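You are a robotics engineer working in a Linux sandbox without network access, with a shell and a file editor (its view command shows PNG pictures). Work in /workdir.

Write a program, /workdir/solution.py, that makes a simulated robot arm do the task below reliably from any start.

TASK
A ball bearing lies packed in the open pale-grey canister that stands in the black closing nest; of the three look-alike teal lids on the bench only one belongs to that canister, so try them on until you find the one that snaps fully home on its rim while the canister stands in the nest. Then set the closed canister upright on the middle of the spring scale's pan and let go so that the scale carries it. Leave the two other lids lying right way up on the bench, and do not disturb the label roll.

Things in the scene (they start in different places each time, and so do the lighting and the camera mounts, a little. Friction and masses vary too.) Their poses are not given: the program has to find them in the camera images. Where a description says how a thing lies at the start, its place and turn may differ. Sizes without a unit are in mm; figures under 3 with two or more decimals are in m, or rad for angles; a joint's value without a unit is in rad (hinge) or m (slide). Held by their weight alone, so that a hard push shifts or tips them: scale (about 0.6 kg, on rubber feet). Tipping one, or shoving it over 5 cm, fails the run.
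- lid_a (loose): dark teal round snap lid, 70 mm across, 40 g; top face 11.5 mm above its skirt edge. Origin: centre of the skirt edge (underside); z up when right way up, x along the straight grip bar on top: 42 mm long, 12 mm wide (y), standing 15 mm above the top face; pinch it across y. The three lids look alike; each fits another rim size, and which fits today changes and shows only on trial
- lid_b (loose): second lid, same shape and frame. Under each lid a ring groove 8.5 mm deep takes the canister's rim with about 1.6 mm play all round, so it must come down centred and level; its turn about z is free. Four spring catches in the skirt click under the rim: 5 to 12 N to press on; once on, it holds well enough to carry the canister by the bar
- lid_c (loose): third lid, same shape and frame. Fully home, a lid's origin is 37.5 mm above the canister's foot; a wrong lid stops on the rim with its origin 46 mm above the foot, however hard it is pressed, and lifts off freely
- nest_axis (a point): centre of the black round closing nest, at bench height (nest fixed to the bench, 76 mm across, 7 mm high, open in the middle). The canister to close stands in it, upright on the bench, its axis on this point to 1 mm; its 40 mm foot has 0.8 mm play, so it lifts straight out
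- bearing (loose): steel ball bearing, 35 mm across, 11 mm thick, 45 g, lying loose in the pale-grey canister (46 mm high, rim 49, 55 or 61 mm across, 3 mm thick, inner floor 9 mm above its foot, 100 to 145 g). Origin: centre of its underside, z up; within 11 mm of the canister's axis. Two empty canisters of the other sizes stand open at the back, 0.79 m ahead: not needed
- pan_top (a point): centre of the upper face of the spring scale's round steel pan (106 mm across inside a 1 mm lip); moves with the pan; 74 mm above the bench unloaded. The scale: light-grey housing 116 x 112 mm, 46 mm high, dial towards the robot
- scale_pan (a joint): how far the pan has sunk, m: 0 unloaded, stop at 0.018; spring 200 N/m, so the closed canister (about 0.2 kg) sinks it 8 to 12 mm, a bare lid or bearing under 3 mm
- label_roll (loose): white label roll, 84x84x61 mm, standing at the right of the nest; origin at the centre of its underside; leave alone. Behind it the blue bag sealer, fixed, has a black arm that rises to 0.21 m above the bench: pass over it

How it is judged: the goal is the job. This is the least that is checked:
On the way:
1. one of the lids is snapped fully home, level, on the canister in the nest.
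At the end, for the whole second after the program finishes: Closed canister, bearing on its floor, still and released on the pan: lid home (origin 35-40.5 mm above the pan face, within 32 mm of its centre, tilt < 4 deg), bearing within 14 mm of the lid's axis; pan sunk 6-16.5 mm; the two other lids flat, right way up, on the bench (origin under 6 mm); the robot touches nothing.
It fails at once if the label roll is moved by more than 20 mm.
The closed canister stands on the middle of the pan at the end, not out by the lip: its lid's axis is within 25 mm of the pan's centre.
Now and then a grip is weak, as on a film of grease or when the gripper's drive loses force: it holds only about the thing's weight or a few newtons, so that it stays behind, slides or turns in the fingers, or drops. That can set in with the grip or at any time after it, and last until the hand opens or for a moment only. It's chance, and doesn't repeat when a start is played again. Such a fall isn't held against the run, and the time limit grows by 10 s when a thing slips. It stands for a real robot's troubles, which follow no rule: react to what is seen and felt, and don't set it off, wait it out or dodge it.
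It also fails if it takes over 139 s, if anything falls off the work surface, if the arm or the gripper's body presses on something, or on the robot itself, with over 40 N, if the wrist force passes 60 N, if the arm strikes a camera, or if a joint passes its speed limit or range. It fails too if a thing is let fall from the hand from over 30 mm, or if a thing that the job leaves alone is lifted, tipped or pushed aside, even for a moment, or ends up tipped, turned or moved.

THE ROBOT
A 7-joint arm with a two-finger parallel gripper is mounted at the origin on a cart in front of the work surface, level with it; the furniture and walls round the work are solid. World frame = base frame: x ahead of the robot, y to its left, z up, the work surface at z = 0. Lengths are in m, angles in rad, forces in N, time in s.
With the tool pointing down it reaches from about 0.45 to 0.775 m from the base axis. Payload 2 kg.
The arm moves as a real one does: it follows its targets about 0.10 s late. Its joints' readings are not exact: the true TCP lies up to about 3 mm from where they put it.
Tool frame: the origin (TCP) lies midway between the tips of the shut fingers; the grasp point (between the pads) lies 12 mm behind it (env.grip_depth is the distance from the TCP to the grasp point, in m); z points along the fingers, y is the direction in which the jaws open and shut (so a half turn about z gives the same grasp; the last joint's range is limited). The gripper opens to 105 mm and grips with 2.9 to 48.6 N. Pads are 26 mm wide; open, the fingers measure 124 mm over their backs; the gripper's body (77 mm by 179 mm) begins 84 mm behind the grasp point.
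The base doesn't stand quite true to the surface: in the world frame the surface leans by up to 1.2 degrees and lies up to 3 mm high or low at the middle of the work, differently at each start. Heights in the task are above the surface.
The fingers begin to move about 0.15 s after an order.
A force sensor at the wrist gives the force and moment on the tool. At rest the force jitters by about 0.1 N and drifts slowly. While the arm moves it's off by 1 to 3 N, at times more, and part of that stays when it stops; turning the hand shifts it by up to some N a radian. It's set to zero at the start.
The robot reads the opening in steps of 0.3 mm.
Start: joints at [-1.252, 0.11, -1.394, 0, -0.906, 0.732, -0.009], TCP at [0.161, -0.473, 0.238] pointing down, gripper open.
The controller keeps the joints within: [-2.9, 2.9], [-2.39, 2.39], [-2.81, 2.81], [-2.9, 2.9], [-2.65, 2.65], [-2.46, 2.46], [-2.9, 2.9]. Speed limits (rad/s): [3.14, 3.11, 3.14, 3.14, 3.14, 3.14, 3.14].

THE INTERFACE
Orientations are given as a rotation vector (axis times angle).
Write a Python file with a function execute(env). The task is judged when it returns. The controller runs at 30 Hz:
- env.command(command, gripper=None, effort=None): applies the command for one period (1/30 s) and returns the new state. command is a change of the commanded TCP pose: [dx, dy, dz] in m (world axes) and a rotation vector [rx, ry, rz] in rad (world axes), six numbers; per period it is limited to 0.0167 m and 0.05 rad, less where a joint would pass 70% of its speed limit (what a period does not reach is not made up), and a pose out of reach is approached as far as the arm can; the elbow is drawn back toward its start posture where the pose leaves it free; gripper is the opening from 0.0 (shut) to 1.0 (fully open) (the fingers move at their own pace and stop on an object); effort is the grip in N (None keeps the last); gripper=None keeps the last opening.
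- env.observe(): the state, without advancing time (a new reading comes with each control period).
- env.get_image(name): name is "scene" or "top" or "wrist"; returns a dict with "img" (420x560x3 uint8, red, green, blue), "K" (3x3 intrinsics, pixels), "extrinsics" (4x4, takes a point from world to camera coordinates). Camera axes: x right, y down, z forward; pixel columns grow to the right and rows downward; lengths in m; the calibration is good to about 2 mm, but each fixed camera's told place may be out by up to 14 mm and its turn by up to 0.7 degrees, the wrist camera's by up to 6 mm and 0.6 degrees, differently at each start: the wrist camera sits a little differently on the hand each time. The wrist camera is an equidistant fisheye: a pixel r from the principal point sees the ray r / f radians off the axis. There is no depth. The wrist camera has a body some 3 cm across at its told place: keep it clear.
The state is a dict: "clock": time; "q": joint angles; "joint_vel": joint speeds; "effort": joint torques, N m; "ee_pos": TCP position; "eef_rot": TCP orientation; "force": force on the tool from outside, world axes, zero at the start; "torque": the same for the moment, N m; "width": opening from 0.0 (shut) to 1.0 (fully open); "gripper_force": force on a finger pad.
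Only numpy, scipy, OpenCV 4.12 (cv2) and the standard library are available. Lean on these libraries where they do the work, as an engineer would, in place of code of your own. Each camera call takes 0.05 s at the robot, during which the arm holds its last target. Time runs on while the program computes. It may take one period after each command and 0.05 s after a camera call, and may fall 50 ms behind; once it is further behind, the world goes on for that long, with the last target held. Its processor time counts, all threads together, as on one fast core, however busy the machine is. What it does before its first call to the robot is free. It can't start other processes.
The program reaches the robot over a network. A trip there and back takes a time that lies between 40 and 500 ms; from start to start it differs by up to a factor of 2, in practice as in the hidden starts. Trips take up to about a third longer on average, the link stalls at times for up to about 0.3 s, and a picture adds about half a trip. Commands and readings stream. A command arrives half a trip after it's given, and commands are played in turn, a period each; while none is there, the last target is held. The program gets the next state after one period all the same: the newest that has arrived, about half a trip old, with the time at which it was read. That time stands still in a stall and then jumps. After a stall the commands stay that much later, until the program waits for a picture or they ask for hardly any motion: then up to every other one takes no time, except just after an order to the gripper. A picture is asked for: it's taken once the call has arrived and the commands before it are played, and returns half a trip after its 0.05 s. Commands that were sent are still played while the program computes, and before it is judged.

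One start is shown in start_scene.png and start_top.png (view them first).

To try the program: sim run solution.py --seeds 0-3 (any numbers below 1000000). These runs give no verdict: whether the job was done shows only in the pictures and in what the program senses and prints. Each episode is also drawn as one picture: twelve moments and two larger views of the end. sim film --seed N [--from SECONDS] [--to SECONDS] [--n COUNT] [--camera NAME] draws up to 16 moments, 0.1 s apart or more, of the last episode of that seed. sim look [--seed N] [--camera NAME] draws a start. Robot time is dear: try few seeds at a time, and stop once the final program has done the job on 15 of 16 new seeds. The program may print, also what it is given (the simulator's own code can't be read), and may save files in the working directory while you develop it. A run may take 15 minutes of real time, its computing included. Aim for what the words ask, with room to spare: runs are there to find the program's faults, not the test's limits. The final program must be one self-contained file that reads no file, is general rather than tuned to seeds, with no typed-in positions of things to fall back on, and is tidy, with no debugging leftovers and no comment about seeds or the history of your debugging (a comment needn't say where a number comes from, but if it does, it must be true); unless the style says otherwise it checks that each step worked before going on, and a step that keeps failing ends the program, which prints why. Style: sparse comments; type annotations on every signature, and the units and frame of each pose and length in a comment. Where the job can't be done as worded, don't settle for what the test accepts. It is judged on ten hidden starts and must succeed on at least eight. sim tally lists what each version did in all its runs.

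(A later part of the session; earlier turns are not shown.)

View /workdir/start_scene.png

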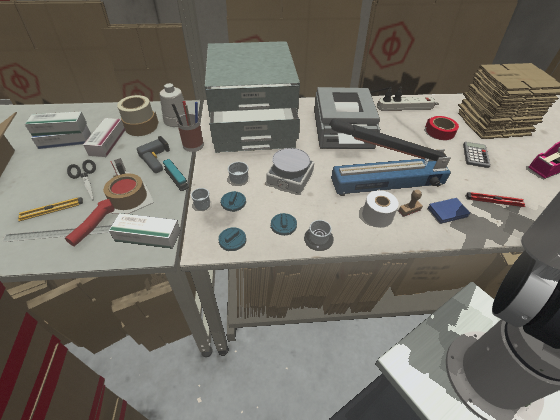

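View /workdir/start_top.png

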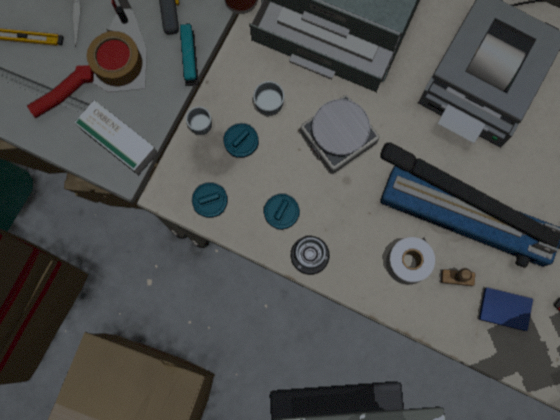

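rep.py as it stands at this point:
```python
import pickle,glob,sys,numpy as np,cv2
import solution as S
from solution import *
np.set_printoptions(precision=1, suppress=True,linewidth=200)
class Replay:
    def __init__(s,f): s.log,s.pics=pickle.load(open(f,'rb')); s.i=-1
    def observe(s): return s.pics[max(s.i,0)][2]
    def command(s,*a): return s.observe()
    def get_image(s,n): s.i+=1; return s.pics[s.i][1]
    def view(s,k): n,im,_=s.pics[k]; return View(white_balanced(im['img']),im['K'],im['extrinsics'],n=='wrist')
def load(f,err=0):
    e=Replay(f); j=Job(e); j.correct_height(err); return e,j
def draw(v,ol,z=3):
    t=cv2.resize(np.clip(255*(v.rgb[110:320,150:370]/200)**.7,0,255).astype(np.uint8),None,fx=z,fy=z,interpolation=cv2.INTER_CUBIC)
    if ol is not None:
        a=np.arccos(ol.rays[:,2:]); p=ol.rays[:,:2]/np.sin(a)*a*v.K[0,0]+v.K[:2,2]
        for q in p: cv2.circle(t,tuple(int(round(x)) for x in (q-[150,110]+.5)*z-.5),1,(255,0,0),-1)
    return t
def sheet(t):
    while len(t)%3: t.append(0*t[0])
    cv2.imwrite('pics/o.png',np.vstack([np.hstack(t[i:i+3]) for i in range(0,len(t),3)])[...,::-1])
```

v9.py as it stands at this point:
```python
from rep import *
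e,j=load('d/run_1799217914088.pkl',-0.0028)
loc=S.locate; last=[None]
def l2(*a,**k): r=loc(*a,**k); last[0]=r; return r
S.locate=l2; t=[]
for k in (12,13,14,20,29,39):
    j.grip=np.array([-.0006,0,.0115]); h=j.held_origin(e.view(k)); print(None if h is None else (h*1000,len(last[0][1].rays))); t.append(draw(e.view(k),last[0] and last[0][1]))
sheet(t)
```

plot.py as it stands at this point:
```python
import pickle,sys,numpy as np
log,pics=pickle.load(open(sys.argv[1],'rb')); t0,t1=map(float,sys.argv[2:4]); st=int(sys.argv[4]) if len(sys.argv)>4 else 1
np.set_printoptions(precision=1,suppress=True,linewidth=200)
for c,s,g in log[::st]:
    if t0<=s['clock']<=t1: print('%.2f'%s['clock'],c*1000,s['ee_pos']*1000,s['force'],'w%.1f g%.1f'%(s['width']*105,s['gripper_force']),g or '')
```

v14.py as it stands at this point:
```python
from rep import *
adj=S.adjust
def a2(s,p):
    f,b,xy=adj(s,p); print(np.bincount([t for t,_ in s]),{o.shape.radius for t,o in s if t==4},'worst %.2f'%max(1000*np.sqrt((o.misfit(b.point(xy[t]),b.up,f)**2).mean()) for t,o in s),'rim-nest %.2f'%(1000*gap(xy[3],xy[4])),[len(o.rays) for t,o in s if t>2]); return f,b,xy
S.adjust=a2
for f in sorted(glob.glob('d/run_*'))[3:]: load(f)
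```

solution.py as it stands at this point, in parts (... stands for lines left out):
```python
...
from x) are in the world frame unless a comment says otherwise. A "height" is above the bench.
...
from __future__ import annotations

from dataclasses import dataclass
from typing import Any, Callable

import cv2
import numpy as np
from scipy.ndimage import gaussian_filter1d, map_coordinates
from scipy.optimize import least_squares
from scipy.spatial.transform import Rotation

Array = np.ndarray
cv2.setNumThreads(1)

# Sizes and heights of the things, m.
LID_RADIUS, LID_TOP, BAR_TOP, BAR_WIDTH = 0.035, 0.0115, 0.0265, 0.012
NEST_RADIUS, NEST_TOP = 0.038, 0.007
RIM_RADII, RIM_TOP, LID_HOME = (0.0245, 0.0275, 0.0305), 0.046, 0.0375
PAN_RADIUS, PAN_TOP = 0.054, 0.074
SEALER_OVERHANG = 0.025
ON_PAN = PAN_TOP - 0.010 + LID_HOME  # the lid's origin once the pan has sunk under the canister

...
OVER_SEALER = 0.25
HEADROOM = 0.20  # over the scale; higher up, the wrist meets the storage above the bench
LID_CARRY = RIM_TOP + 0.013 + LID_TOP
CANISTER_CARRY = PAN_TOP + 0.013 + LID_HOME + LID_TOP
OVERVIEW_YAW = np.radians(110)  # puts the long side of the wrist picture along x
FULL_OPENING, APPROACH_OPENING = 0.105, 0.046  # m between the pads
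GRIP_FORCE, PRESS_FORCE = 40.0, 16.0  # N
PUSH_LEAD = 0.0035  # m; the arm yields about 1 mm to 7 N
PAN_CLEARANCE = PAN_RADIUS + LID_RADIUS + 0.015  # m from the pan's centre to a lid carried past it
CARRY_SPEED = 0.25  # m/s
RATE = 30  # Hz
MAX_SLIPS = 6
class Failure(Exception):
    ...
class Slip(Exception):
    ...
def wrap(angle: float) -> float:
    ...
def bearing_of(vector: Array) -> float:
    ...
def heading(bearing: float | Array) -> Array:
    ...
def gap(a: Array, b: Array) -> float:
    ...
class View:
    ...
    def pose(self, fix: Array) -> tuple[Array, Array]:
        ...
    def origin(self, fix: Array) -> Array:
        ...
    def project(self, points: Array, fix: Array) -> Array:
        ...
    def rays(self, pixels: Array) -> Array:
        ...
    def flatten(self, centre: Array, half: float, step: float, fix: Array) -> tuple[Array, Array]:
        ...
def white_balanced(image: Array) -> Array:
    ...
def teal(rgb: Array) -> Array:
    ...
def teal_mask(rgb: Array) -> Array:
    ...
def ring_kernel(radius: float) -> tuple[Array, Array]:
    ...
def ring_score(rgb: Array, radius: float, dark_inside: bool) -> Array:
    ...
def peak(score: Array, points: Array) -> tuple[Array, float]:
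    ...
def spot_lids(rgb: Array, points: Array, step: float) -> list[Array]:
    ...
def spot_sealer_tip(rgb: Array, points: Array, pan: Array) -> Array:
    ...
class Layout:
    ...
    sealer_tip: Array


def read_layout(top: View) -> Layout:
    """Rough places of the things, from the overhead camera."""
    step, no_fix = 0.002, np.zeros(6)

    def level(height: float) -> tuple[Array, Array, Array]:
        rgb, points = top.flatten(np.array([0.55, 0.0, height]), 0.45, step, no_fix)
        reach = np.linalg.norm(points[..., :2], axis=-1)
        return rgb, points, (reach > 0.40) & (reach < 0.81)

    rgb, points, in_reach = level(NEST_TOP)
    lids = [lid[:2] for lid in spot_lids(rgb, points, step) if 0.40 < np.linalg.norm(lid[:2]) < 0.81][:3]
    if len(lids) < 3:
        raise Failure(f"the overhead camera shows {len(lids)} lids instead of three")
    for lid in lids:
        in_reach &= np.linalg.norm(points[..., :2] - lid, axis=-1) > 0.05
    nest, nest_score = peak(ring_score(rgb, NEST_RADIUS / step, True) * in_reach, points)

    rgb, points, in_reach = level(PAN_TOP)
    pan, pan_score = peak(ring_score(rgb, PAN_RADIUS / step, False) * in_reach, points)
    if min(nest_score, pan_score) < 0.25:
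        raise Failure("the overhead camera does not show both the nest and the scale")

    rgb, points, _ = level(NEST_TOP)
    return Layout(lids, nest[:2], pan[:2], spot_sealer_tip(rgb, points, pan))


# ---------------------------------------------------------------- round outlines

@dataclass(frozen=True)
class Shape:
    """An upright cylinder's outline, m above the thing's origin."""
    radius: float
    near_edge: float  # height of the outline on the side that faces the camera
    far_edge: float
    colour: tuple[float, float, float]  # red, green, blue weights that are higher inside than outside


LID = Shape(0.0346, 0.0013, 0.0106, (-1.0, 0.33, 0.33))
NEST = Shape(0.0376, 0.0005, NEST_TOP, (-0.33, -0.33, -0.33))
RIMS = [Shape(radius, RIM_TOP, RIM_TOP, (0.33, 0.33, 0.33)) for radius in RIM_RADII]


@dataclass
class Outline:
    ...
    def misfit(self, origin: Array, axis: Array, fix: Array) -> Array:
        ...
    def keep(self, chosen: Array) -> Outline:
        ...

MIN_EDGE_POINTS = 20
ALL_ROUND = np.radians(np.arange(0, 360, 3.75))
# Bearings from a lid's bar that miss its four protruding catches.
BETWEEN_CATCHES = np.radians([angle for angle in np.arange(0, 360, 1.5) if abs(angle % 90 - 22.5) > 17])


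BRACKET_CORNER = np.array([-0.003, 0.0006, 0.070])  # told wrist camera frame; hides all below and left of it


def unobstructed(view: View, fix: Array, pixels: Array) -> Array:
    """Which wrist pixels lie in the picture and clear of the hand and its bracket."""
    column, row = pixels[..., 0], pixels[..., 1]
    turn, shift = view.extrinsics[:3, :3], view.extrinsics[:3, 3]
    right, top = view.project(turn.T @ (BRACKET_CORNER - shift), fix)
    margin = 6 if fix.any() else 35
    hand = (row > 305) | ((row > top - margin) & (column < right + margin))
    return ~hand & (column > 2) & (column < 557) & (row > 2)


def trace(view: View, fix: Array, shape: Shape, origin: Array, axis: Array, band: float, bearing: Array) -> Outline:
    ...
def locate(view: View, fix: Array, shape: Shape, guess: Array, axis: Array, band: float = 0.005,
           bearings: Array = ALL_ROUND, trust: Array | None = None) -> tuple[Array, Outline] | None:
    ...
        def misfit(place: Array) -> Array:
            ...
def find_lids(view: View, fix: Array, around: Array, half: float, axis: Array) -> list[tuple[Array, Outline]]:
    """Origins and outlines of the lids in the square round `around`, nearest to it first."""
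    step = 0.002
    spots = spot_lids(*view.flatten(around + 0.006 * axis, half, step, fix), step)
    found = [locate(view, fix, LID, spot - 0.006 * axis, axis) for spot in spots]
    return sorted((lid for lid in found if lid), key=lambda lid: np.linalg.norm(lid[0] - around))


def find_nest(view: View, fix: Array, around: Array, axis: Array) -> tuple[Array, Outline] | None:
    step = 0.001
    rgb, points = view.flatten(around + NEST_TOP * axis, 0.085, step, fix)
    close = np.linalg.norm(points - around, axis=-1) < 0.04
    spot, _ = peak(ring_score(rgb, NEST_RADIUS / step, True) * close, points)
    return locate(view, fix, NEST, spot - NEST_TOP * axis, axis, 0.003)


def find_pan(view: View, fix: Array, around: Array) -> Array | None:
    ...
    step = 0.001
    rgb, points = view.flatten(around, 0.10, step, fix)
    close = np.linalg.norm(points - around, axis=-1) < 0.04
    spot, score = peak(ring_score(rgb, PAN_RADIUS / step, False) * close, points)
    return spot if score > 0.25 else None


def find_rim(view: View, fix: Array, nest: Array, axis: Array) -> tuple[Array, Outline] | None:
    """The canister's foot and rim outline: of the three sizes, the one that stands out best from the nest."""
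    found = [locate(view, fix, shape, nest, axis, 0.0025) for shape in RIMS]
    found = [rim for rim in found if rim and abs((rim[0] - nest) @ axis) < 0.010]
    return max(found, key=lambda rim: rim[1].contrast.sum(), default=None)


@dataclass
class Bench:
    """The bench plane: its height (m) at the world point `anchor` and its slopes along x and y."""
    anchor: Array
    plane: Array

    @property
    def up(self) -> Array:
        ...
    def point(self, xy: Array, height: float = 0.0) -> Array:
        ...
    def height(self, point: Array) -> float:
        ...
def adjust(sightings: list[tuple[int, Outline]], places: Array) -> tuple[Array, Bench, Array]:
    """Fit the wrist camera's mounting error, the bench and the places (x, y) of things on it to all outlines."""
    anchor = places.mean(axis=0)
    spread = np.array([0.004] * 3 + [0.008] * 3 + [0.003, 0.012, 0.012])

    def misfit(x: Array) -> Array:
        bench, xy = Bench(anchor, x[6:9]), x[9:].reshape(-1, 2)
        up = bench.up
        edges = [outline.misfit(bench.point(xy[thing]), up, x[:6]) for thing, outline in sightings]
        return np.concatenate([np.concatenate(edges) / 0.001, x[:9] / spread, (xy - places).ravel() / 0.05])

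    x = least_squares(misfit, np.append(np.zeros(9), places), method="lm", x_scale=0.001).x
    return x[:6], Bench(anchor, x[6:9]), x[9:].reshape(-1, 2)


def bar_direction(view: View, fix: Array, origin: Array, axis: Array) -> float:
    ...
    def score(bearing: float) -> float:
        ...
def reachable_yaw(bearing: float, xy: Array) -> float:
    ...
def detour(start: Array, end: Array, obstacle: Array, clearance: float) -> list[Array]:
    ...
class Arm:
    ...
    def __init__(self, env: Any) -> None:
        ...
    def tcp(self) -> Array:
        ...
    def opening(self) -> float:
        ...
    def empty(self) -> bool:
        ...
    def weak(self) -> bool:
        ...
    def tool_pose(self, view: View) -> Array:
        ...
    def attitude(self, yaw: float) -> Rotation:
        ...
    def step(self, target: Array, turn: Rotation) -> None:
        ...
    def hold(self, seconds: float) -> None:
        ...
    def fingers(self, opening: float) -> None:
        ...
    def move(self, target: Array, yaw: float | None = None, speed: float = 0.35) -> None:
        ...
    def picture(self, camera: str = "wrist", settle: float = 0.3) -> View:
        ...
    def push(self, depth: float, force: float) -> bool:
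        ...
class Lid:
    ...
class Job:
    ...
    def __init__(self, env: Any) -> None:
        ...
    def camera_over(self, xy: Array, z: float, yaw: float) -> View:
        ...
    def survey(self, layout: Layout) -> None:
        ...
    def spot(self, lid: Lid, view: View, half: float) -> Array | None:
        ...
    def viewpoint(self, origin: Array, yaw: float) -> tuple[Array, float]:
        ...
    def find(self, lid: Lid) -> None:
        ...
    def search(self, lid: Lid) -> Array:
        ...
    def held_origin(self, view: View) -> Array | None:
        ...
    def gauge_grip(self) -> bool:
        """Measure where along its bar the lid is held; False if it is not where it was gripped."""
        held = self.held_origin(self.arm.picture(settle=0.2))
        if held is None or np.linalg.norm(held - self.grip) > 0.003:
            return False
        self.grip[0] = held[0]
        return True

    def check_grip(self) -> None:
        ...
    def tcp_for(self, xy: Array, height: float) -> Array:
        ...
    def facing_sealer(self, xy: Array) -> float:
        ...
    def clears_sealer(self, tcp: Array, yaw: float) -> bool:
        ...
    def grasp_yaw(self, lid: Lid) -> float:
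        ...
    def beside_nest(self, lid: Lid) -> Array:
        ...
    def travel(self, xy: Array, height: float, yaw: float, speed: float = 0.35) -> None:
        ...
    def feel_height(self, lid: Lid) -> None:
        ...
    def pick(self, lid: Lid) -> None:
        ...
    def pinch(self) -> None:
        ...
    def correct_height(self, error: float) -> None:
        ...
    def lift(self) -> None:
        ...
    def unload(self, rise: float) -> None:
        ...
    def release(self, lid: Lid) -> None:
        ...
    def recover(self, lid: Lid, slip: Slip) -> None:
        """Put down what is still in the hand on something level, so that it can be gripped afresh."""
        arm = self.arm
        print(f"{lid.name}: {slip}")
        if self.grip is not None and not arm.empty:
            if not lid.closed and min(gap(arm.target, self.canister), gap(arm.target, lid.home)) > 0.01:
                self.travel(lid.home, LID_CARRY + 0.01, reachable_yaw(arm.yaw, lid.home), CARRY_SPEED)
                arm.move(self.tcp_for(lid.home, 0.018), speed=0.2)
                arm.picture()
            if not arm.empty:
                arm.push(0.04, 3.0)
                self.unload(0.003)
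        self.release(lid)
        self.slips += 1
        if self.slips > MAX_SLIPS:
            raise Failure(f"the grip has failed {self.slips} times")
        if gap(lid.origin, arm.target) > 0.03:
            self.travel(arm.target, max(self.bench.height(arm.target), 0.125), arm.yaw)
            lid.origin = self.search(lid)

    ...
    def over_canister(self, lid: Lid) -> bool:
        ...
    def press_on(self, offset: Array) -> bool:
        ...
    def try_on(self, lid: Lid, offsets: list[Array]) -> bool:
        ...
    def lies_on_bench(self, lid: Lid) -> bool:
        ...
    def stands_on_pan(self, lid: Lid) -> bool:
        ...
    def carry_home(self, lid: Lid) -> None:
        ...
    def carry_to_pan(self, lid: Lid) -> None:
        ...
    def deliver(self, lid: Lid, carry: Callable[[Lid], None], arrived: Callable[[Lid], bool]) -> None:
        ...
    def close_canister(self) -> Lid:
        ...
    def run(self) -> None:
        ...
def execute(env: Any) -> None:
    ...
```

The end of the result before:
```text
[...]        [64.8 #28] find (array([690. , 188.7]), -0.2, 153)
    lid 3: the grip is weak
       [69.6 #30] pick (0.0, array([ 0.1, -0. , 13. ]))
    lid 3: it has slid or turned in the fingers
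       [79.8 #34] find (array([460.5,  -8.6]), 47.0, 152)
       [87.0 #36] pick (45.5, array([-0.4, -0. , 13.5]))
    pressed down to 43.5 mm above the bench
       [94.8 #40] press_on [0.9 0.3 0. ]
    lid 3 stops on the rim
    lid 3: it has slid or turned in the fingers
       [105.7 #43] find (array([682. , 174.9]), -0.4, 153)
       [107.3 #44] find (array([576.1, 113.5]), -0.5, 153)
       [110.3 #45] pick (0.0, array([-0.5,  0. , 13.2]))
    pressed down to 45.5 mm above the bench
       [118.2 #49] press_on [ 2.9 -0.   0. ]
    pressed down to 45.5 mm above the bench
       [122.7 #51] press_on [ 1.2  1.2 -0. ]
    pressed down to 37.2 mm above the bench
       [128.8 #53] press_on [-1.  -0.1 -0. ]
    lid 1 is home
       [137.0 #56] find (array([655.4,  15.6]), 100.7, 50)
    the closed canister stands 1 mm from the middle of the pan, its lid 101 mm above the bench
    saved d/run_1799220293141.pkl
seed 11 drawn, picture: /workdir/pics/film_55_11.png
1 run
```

```bash
cd /workdir; cat > v9.py <<'E'
from rep import *
e,j=load('d/run_1799220293141.pkl',-0.0021); j.canister=j.canister
loc=S.locate; last=[None]
def l2(*a,**k): r=loc(*a,**k); last[0]=r; return r
S.locate=l2; t=[]
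for k in (31,32,33,37,38,39,41,42):
    j.grip=np.array([0,0,.013]); h=j.held_origin(e.view(k)); print(k,e.pics[k][2]['clock'],e.pics[k][2]['gripper_force'],None if h is None else (h*1000,len(last[0][1].rays))); t.append(draw(e.view(k),last[0] and last[0][1],2))
sheet(t)
E
python3 v9.py; python3 plot.py d/run_1799220293141.pkl 84 88 6;echo;  python3 plot.py d/run_1799220293141.pkl 92 96 6; echo; python3 plot.py d/run_1799220293141.pkl 100 105 5
```

View /workdir/pics/o.png

```text
31 71.0417 39.99967396259308 (array([-0.4,  0.6, 11.7]), 75)
32 73.6 39.999595284461975 (array([-0.2,  0.6, 17.8]), 82)
33 75.0083 39.999775886535645 (array([-0.6,  0.5, 17.6]), 37)
37 88.5 25.25244802236557 (array([ 0.1,  0.5, 10.3]), 29)
38 89.9083 25.017752051353455 (array([ 1.3,  0.6, 12.5]), 73)
39 91.3333 25.017866492271423 (array([ 0.1,  0.7, 10.4]), 29)
41 96.2 25.017120125703514 (array([ 0.1,  0.4, 11.3]), 29)
42 99.4417 25.017334101721644 (array([ 0. ,  0.5, 10.6]), 73)
84.17 [460.4  -8.5  52.6] [460.6  -8.5  55.9] [0.  0.2 0.5] w46.0 g0.0 
84.37 [460.4  -8.5  51. ] [460.5  -8.5  54.3] [-0.2  0.3  0.6] w46.0 g0.0 
84.57 [460.4  -8.5  49.8] [460.5  -8.5  53.2] [-0.   0.3  0.5] w46.0 g0.0 
84.77 [460.5  -8.5  49.2] [460.9  -8.5  52.7] [-2.   1.3 11.4] w46.0 g5.6 
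84.97 [460.5  -8.5  49.3] [461.3  -8.5  52.6] [-3.4  2.4 19.5] w46.0 g9.7 
85.17 [460.4  -8.5  55.9] [461.7  -8.5  52.6] [-4.1  1.6 22.8] w46.0 g11.1 
85.36 [460.4  -8.5  57.6] [461.8  -8.5  52.6] [-4.5  1.8 23.4] w46.0 g11.4 
85.57 [460.4  -8.5  54.7] [461.8  -8.5  52.8] [-1.1 -0.5  6.5] w46.0 g2.9 
85.76 [460.4  -8.5  53.7] [459.   -8.5  53.5] [-0.1  0.2  0.2] w46.0 g0.0 
85.97 [460.4  -8.5  53.7] [458.9  -8.5  54.2] [-0.2  0.4 -0. ] w46.0 g0.0 
86.17 [460.4  -8.5  53.7] [458.9  -8.5  54.2] [-0.2  0.3  0.2] w46.0 g0.0 
86.37 [460.4  -8.5  53.7] [459.4  -9.   54.5] [-0.4  0.5  0.6] w46.0 g0.0 
87.11 [460.4  -8.5  53.7] [460.6  -9.   54.7] [-0.3  0.1  0.5] w11.8 g40.0 
87.31 [460.4  -8.5  57.6] [460.7  -8.6  54.7] [-0.3  0.1  0.6] w11.8 g40.0 
87.50 [460.4  -8.4  64.9] [460.9  -8.6  54.7] [-0.2  0.2  0.5] w11.8 g40.0 
87.71 [460.3  -8.4  67.6] [462.3  -8.7  55.8] [-0.1 -0.5 -0.2] w11.8 g40.0 
87.91 [460.3  -8.4  67.7] [461.6  -8.7  63.4] [ 0.1  0.  -0.6] w11.8 g40.0 

92.16 [458.8  -8.2  58.1] [458.4  -8.5  61.5] [-0.3 -0.1 -0.6] w11.8 g25.0 
92.91 [458.8  -8.2  56.5] [458.8  -8.5  58.7] [-0.6  0.1  0.7] w11.8 g25.0 
93.11 [458.8  -8.2  54.9] [458.8  -8.5  58.7] [-0.6  0.1  0.6] w11.8 g25.0 
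93.31 [458.8  -8.2  54.3] [459.4  -8.5  57.7] [-0.4  0.4  0.1] w11.8 g25.0 
93.52 [458.8  -8.2  52.7] [458.9  -8.5  55.8] [-0.5  0.2 -0.3] w11.8 g25.0 
93.71 [458.8  -8.2  51.5] [459.   -8.7  55.1] [-0.4  0.1 -0.3] w11.8 g25.0 
93.92 [458.9  -8.2  50.4] [459.2  -8.9  53.8] [-0.5 -0.1  2.9] w11.8 g25.0 
94.12 [458.9  -8.2  49. ] [459.4  -8.8  52.7] [-1.  -0.3  7.8] w11.8 g25.3 
94.32 [458.9  -8.2  48.8] [459.7  -8.5  52.6] [-2.6  0.3 15.7] w11.8 g26.4 
94.51 [458.9  -8.2  50.4] [460.6  -8.5  52.5] [-3.8 -0.5 24. ] w11.8 g25.6 
94.71 [458.8  -8.2  53.6] [460.9  -8.5  52.5] [-3.8 -0.7 24.5] w11.8 g25.0 
94.92 [458.8  -8.2  54.7] [460.9  -8.5  52.5] [-3.6 -0.6 24.4] w11.8 g25.0 
95.11 [458.8  -8.1  61.2] [460.9  -8.5  52.5] [-3.7 -0.7 24.4] w11.8 g25.0 
95.31 [458.8  -8.1  67. ] [460.8  -8.5  52.5] [-2.2 -1.1 18.4] w11.8 g23.3 
95.52 [458.8  -8.1  67.6] [456.2  -8.4  54.8] [-0.7 -0.5 -0.1] w11.8 g25.0 

100.03 [688.7 189.4  18.9] [689.  189.9  22.8] [-0.2 -0.  -0.4] w11.8 g25.0 
100.20 [688.7 189.4  18.7] [689.1 189.9  22.3] [-0.5  0.  -0.4] w11.8 g25.0 
100.38 [688.7 189.4  18.1] [689.3 190.   21.7] [-0.6 -0.2 -0.3] w11.8 g25.0 
100.53 [688.7 189.4  17.2] [689.1 189.9  20.6] [-0.4 -0.4  0. ] w11.8 g25.0 
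100.70 [688.7 189.4  15.9] [688.9 189.9  19.5] [-0.1  0.1  0.2] w11.8 g25.0 
100.87 [688.7 189.4  15.3] [688.7 189.8  18.6] [ 0.1 -0.1  0.1] w11.8 g25.0 
101.04 [688.7 189.4  13.9] [688.5 189.8  17.1] [-0.5  0.1 -0. ] w11.8 g25.0 
101.20 [688.7 189.4  12.6] [688.6 189.8  16.2] [-0.7  0.   0.1] w11.8 g25.0 
101.38 [688.7 189.4  12. ] [688.7 189.9  15.3] [-0.6 -0.2 -0.2] w11.8 g25.0 
101.54 [688.7 189.3  10.6] [688.7 189.8  13.9] [-0.1 -0.1 -0.1] w11.8 g25.0 
101.71 [688.8 189.3   9.3] [688.6 189.8  12.9] [-0.1 -0.  -0.2] w11.8 g25.0 
101.88 [688.8 189.3   8.7] [688.7 189.9  12. ] [-0.3 -0.1  0.1] w11.8 g25.0 
102.04 [688.8 189.3   7.3] [688.7 189.8  10.6] [-0.5 -0.2 -0.2] w11.8 g25.0 
102.21 [688.8 189.3   6.2] [688.6 189.8   9.7] [-0.6 -0.2 -0. ] w11.8 g25.0 
102.37 [688.8 189.3   5.4] [688.8 189.9   8.8] [-0.7  0.  -0.3] w11.8 g25.0 
102.53 [688.8 189.3   4. ] [688.7 189.8   7.4] [-0.4  0.2 -0. ] w11.8 g25.0 
102.71 [688.8 189.3   5. ] [688.8 189.9   7.1] [-1.4  0.   3.1] w11.8 g24.9 
102.87 [688.7 189.3   9.5] [689.2 190.    7. ] [-2.4 -0.4 10.7] w11.8 g25.5 
103.03 [688.7 189.3  10.1] [689.4 190.    7. ] [-3.  -0.4 14.2] w11.8 g25.1 
103.21 [688.7 189.3  10.1] [689.4 190.    7. ] [-3.1 -0.3 14.1] w11.8 g25.0 
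103.38 [688.7 189.3  10.1] [689.4 190.    7. ] [-3.1 -0.4 14.2] w11.8 g25.0 
103.53 [688.7 189.3  10.1] [689.4 190.    7. ] [-3.1 -0.4 14.2] w11.8 g25.0 
103.71 [688.7 189.4  12.3] [689.6 190.1   7. ] [ 0.1  2.  12. ] w25.2 g5.7 
103.88 [688.6 189.6  44.2] [689.5 190.1   7. ] [ 0.1  2.1 11.8] w44.8 g5.7 
104.03 [688.3 190.   97. ] [689.5 190.1   7. ] [ 0.1  2.1 11.8] w46.0 g5.7 
104.20 [688.1 190.1 120.8] [685.  188.8  11.8] [-0.7  0.4 -2.1] w46.0 g0.0 
104.38 [690.  189.3 121.6] [687.4 189.4  63.6] [ 0.2 -1.4 -0. ] w46.0 g0.0 
104.54 [714.6 177.4 121.8] [690.3 190.2 110.8] [-0.6  0.6  2.6] w46.0 g0.0 
104.71 [733.8 168.2 122. ] [688.8 189.8 120.7] [-0.1 -0.2  0.1] w46.0 g0.0 
104.87 [734.4 167.9 122. ] [694.7 186.3 125.6] [-2.3  1.3  0.4] w46.0 g0.0
```

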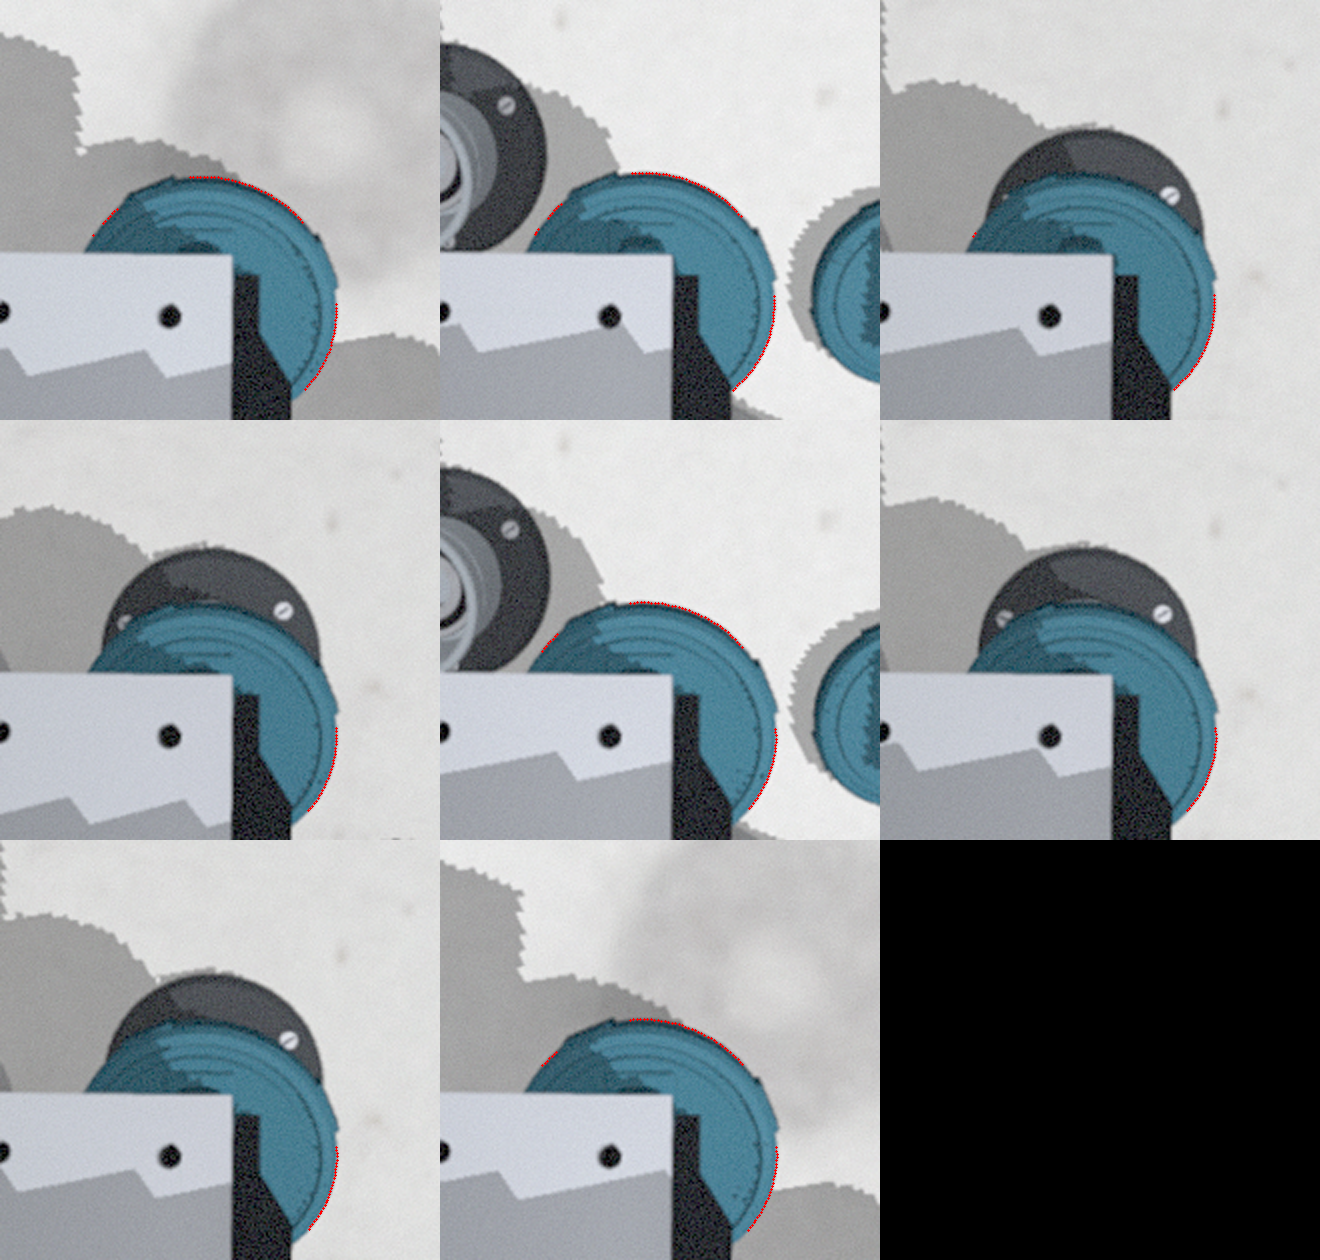

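```bash
cd /workdir; python3 - <<'E'
s=open('solution.py').read()
def rep(a,b):
    global s
    assert s.count(a)==1,(s.count(a),a)
    s=s.replace(a,b)
rep(", map_coordinates","")
rep("LID_RADIUS, LID_TOP, BAR_TOP, BAR_WIDTH = 0.035, 0.0115, 0.0265, 0.012","LID_RADIUS, LID_TOP, BAR_WIDTH = 0.035, 0.0115, 0.012")
rep('''        if held is None or np.linalg.norm(held - self.grip) > 0.003:
            return False
''','''        if held is None:
            return False
        # Pressing may harmlessly push the lid up against the fingertips.
        sound = np.append(self.grip[:2], np.clip(held[2], LID_TOP, max(LID_TOP, self.grip[2])))
        if np.linalg.norm(held - sound) > 0.003:
            return False
''')
rep('''                self.unload(0.003)
''','''                self.unload(0.006)  # far enough to overcome joint friction, or the opening fingers drag the lid
                arm.move(arm.target - 0.004 * arm.up)
''')
rep('''    def level(height: float) -> tuple[Array, Array, Array]:
''','''    def level(height: float) -> tuple[Array, Array, Array]:
        """The arm's working range, flattened at `height`: picture, points and which are within reach."""
''')
rep('''    rgb, points, in_reach = level(NEST_TOP)
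    lids = [lid[:2] for lid in spot_lids(rgb, points, step) if''','''    bench_rgb, bench_points, in_reach = level(NEST_TOP)
    lids = [lid[:2] for lid in spot_lids(bench_rgb, bench_points, step) if''')
rep("in_reach &= np.linalg.norm(points[..., :2]","in_reach &= np.linalg.norm(bench_points[..., :2]")
rep("peak(ring_score(rgb, NEST_RADIUS / step, True) * in_reach, points)","peak(ring_score(bench_rgb, NEST_RADIUS / step, True) * in_reach, bench_points)")
rep('''
    rgb, points, _ = level(NEST_TOP)
    return Layout(lids, nest[:2], pan[:2], spot_sealer_tip(rgb, points, pan))''','''    return Layout(lids, nest[:2], pan[:2], spot_sealer_tip(bench_rgb, bench_points, pan))''')
rep("round `around`, nearest to it first.","that reaches `half` m from `around`.")
rep("    return sorted((lid for lid in found if lid), key=lambda lid: np.linalg.norm(lid[0] - around))","    return [lid for lid in found if lid]")
rep('''> 17])


BRACKET_CORNER = np.array([-0.003, 0.0006, 0.070])  # told wrist camera frame;''','''> 17])
BRACKET_CORNER = np.array([-0.003, 0.0006, 0.070])  # m, told wrist camera frame;''')
rep("LID = Shape(0.0346","# The lid and the nest look a little smaller than their nominal sizes.\nLID = Shape(0.0346")
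rep("    margin = 6 if fix.any() else 35\n","    margin = 6 if fix.any() else 35  # pixels; wide until the camera is calibrated\n")
rep('''axis: Array) -> tuple[Array, Outline] | None:
    step = 0.001
    rgb, points = view.flatten(around + NEST''','''axis: Array) -> tuple[Array, Outline] | None:
    """The nest's centre at bench level, near `around`, and its outline."""
    step = 0.001
    rgb, points = view.flatten(around + NEST''')
rep("    spread = np.array([0.004] * 3","    # Expected sizes of the camera's shift (m) and turn (rad), and of the bench's height (m) and slopes.\n    spread = np.array([0.004] * 3")
rep('"""The bench plane: its height (m) at the world point `anchor` and its slopes along x and y."""','"""The bench\'s face: `plane` is its world z (m) at the x, y of `anchor`, then its slopes along x and y."""')
open('solution.py','w').write(s)
E
python3 -m pyflakes solution.py; awk 'length>120' solution.py; python3 v14.py | tail -2; sim run solution.py --seeds 200-203
```

```text
[3 4 5 4 3] {0.0275} worst 0.45 rim-nest 0.38 [78, 95, 93, 95, 94, 96, 95]
[4 4 4 4 3] {0.0245} worst 0.36 rim-nest 0.31 [90, 94, 94, 96, 96, 95, 94]
seed 200: ran (62.19 s, 0.72 s of it while the program computed)
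  peaks (forces smoothed over 0.04 s; joint_speed as a share of its limit): {'wrist_N': 24.33, 'joint_speed': 0.5}
  printed:
    pressed down to 44.5 mm above the bench
    lid 1 stops on the rim
    pressed down to 36.3 mm above the bench
    lid 2 is home
    the closed canister stands 1 mm from the middle of the pan, its lid 100 mm above the bench
seed 201: ran (86.31 s, 0.72 s of it while the program computed)
  peaks (forces smoothed over 0.04 s; joint_speed as a share of its limit): {'wrist_N': 27.19, 'joint_speed': 0.5}
  printed:
    pressed down to 45.9 mm above the bench
    lid 1 stops on the rim
    pressed down to 45.6 mm above the bench
    lid 2 stops on the rim
    pressed down to 37.7 mm above the bench
    lid 3 is home
    the closed canister stands 3 mm from the middle of the pan, its lid 103 mm above the bench
seed 202: ran (85.68 s, 0.89 s of it while the program computed)
  peaks (forces smoothed over 0.04 s; joint_speed as a share of its limit): {'wrist_N': 25.29, 'joint_speed': 0.5}
  printed:
    pressed down to 45.6 mm above the bench
    lid 1 stops on the rim
    pressed down to 45.4 mm above the bench
    lid 2 stops on the rim
    pressed down to 37.1 mm above the bench
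    lid 3 is home
    the closed canister stands 1 mm from the middle of the pan, its lid 102 mm above the bench
seed 203: ran (95.15 s, 0.79 s of it while the program computed)
  peaks (forces smoothed over 0.04 s; joint_speed as a share of its limit): {'wrist_N': 29.28, 'joint_speed': 0.54}
  printed:
    pressed down to 45.5 mm above the bench
    lid 1 stops on the rim
    pressed down to 45.2 mm above the bench
    lid 2 stops on the rim
    pressed down to 36.9 mm above the bench
    lid 3 is home
    the closed canister stands 1 mm from the middle of the pan, its lid 102 mm above the bench
seed 200 drawn, picture: /workdir/pics/film_59_200.png
seed 201 drawn, picture: /workdir/pics/film_59_201.png
seed 202 drawn, picture: /workdir/pics/film_59_202.png
seed 203 drawn, picture: /workdir/pics/film_59_203.png
4 run
```

View /workdir/pics/film_59_203.png

```bash
cd /workdir; sim run solution.py --seeds 204-209
```

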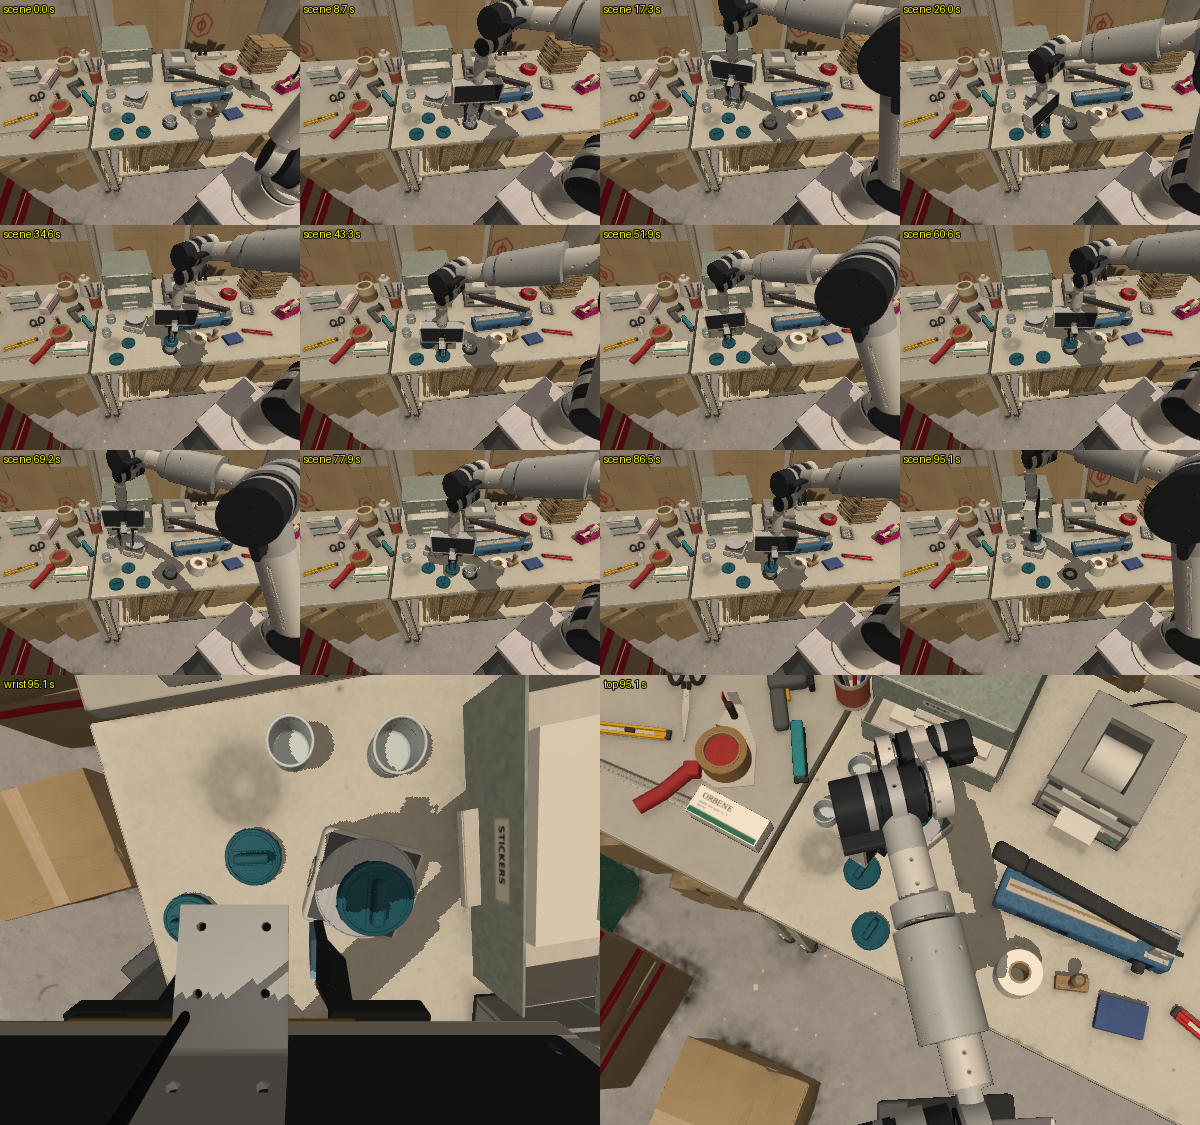

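```text
seed 204: ran (40.17 s, 0.6 s of it while the program computed)
  peaks (forces smoothed over 0.04 s; joint_speed as a share of its limit): {'wrist_N': 26.58, 'joint_speed': 0.5}
  printed:
    lid 1: the grip is weak
    pressed down to 37.2 mm above the bench
    lid 1 is home
    the closed canister stands 1 mm from the middle of the pan, its lid 101 mm above the bench
seed 205: ran (96.82 s, 0.9 s of it while the program computed)
  peaks (forces smoothed over 0.04 s; joint_speed as a share of its limit): {'wrist_N': 31.53, 'joint_speed': 0.53}
  printed:
    pressed down to 45.2 mm above the bench
    lid 1 stops on the rim
    pressed down to 45.8 mm above the bench
    lid 2 stops on the rim
    pressed down to 37.3 mm above the bench
    lid 3 is home
    the closed canister stands 1 mm from the middle of the pan, its lid 103 mm above the bench
seed 206: ran (67.18 s, 0.76 s of it while the program computed)
  peaks (forces smoothed over 0.04 s; joint_speed as a share of its limit): {'wrist_N': 28.03, 'joint_speed': 0.54}
  printed:
    pressed down to 45.4 mm above the bench
    lid 1 stops on the rim
    pressed down to 39.0 mm above the bench
    lid 2 is home
    the closed canister stands 1 mm from the middle of the pan, its lid 103 mm above the bench
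seed 207: ran (84.85 s, 0.82 s of it while the program computed)
  peaks (forces smoothed over 0.04 s; joint_speed as a share of its limit): {'wrist_N': 25.21, 'joint_speed': 0.55}
  printed:
    pressed down to 45.4 mm above the bench
    lid 1 stops on the rim
    pressed down to 45.1 mm above the bench
    lid 2 stops on the rim
    pressed down to 36.8 mm above the bench
    lid 3 is home
    the closed canister stands 2 mm from the middle of the pan, its lid 102 mm above the bench
seed 208: ran (93.22 s, 0.82 s of it while the program computed)
  peaks (forces smoothed over 0.04 s; joint_speed as a share of its limit): {'wrist_N': 22.36, 'joint_speed': 0.55}
  printed:
    pressed down to 46.1 mm above the bench
    lid 1 stops on the rim
    lid 2: the grip is weak
    pressed down to 45.0 mm above the bench
    lid 2 stops on the rim
    pressed down to 37.6 mm above the bench
    lid 3 is home
    the closed canister stands 2 mm from the middle of the pan, its lid 104 mm above the bench
seed 209: ran (43.83 s, 0.65 s of it while the program computed)
  peaks (forces smoothed over 0.04 s; joint_speed as a share of its limit): {'wrist_N': 22.77, 'joint_speed': 0.5}
  printed:
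    lid 1: the grip is weak
    pressed down to 37.0 mm above the bench
    lid 1 is home
    the closed canister stands 2 mm from the middle of the pan, its lid 101 mm above the bench
seed 204 drawn, picture: /workdir/pics/film_65_204.png
seed 205 drawn, picture: /workdir/pics/film_65_205.png
seed 206 drawn, picture: /workdir/pics/film_65_206.png
seed 207 drawn, picture: /workdir/pics/film_65_207.png
seed 208 drawn, picture: /workdir/pics/film_65_208.png
seed 209 drawn, picture: /workdir/pics/film_65_209.png
6 run
```

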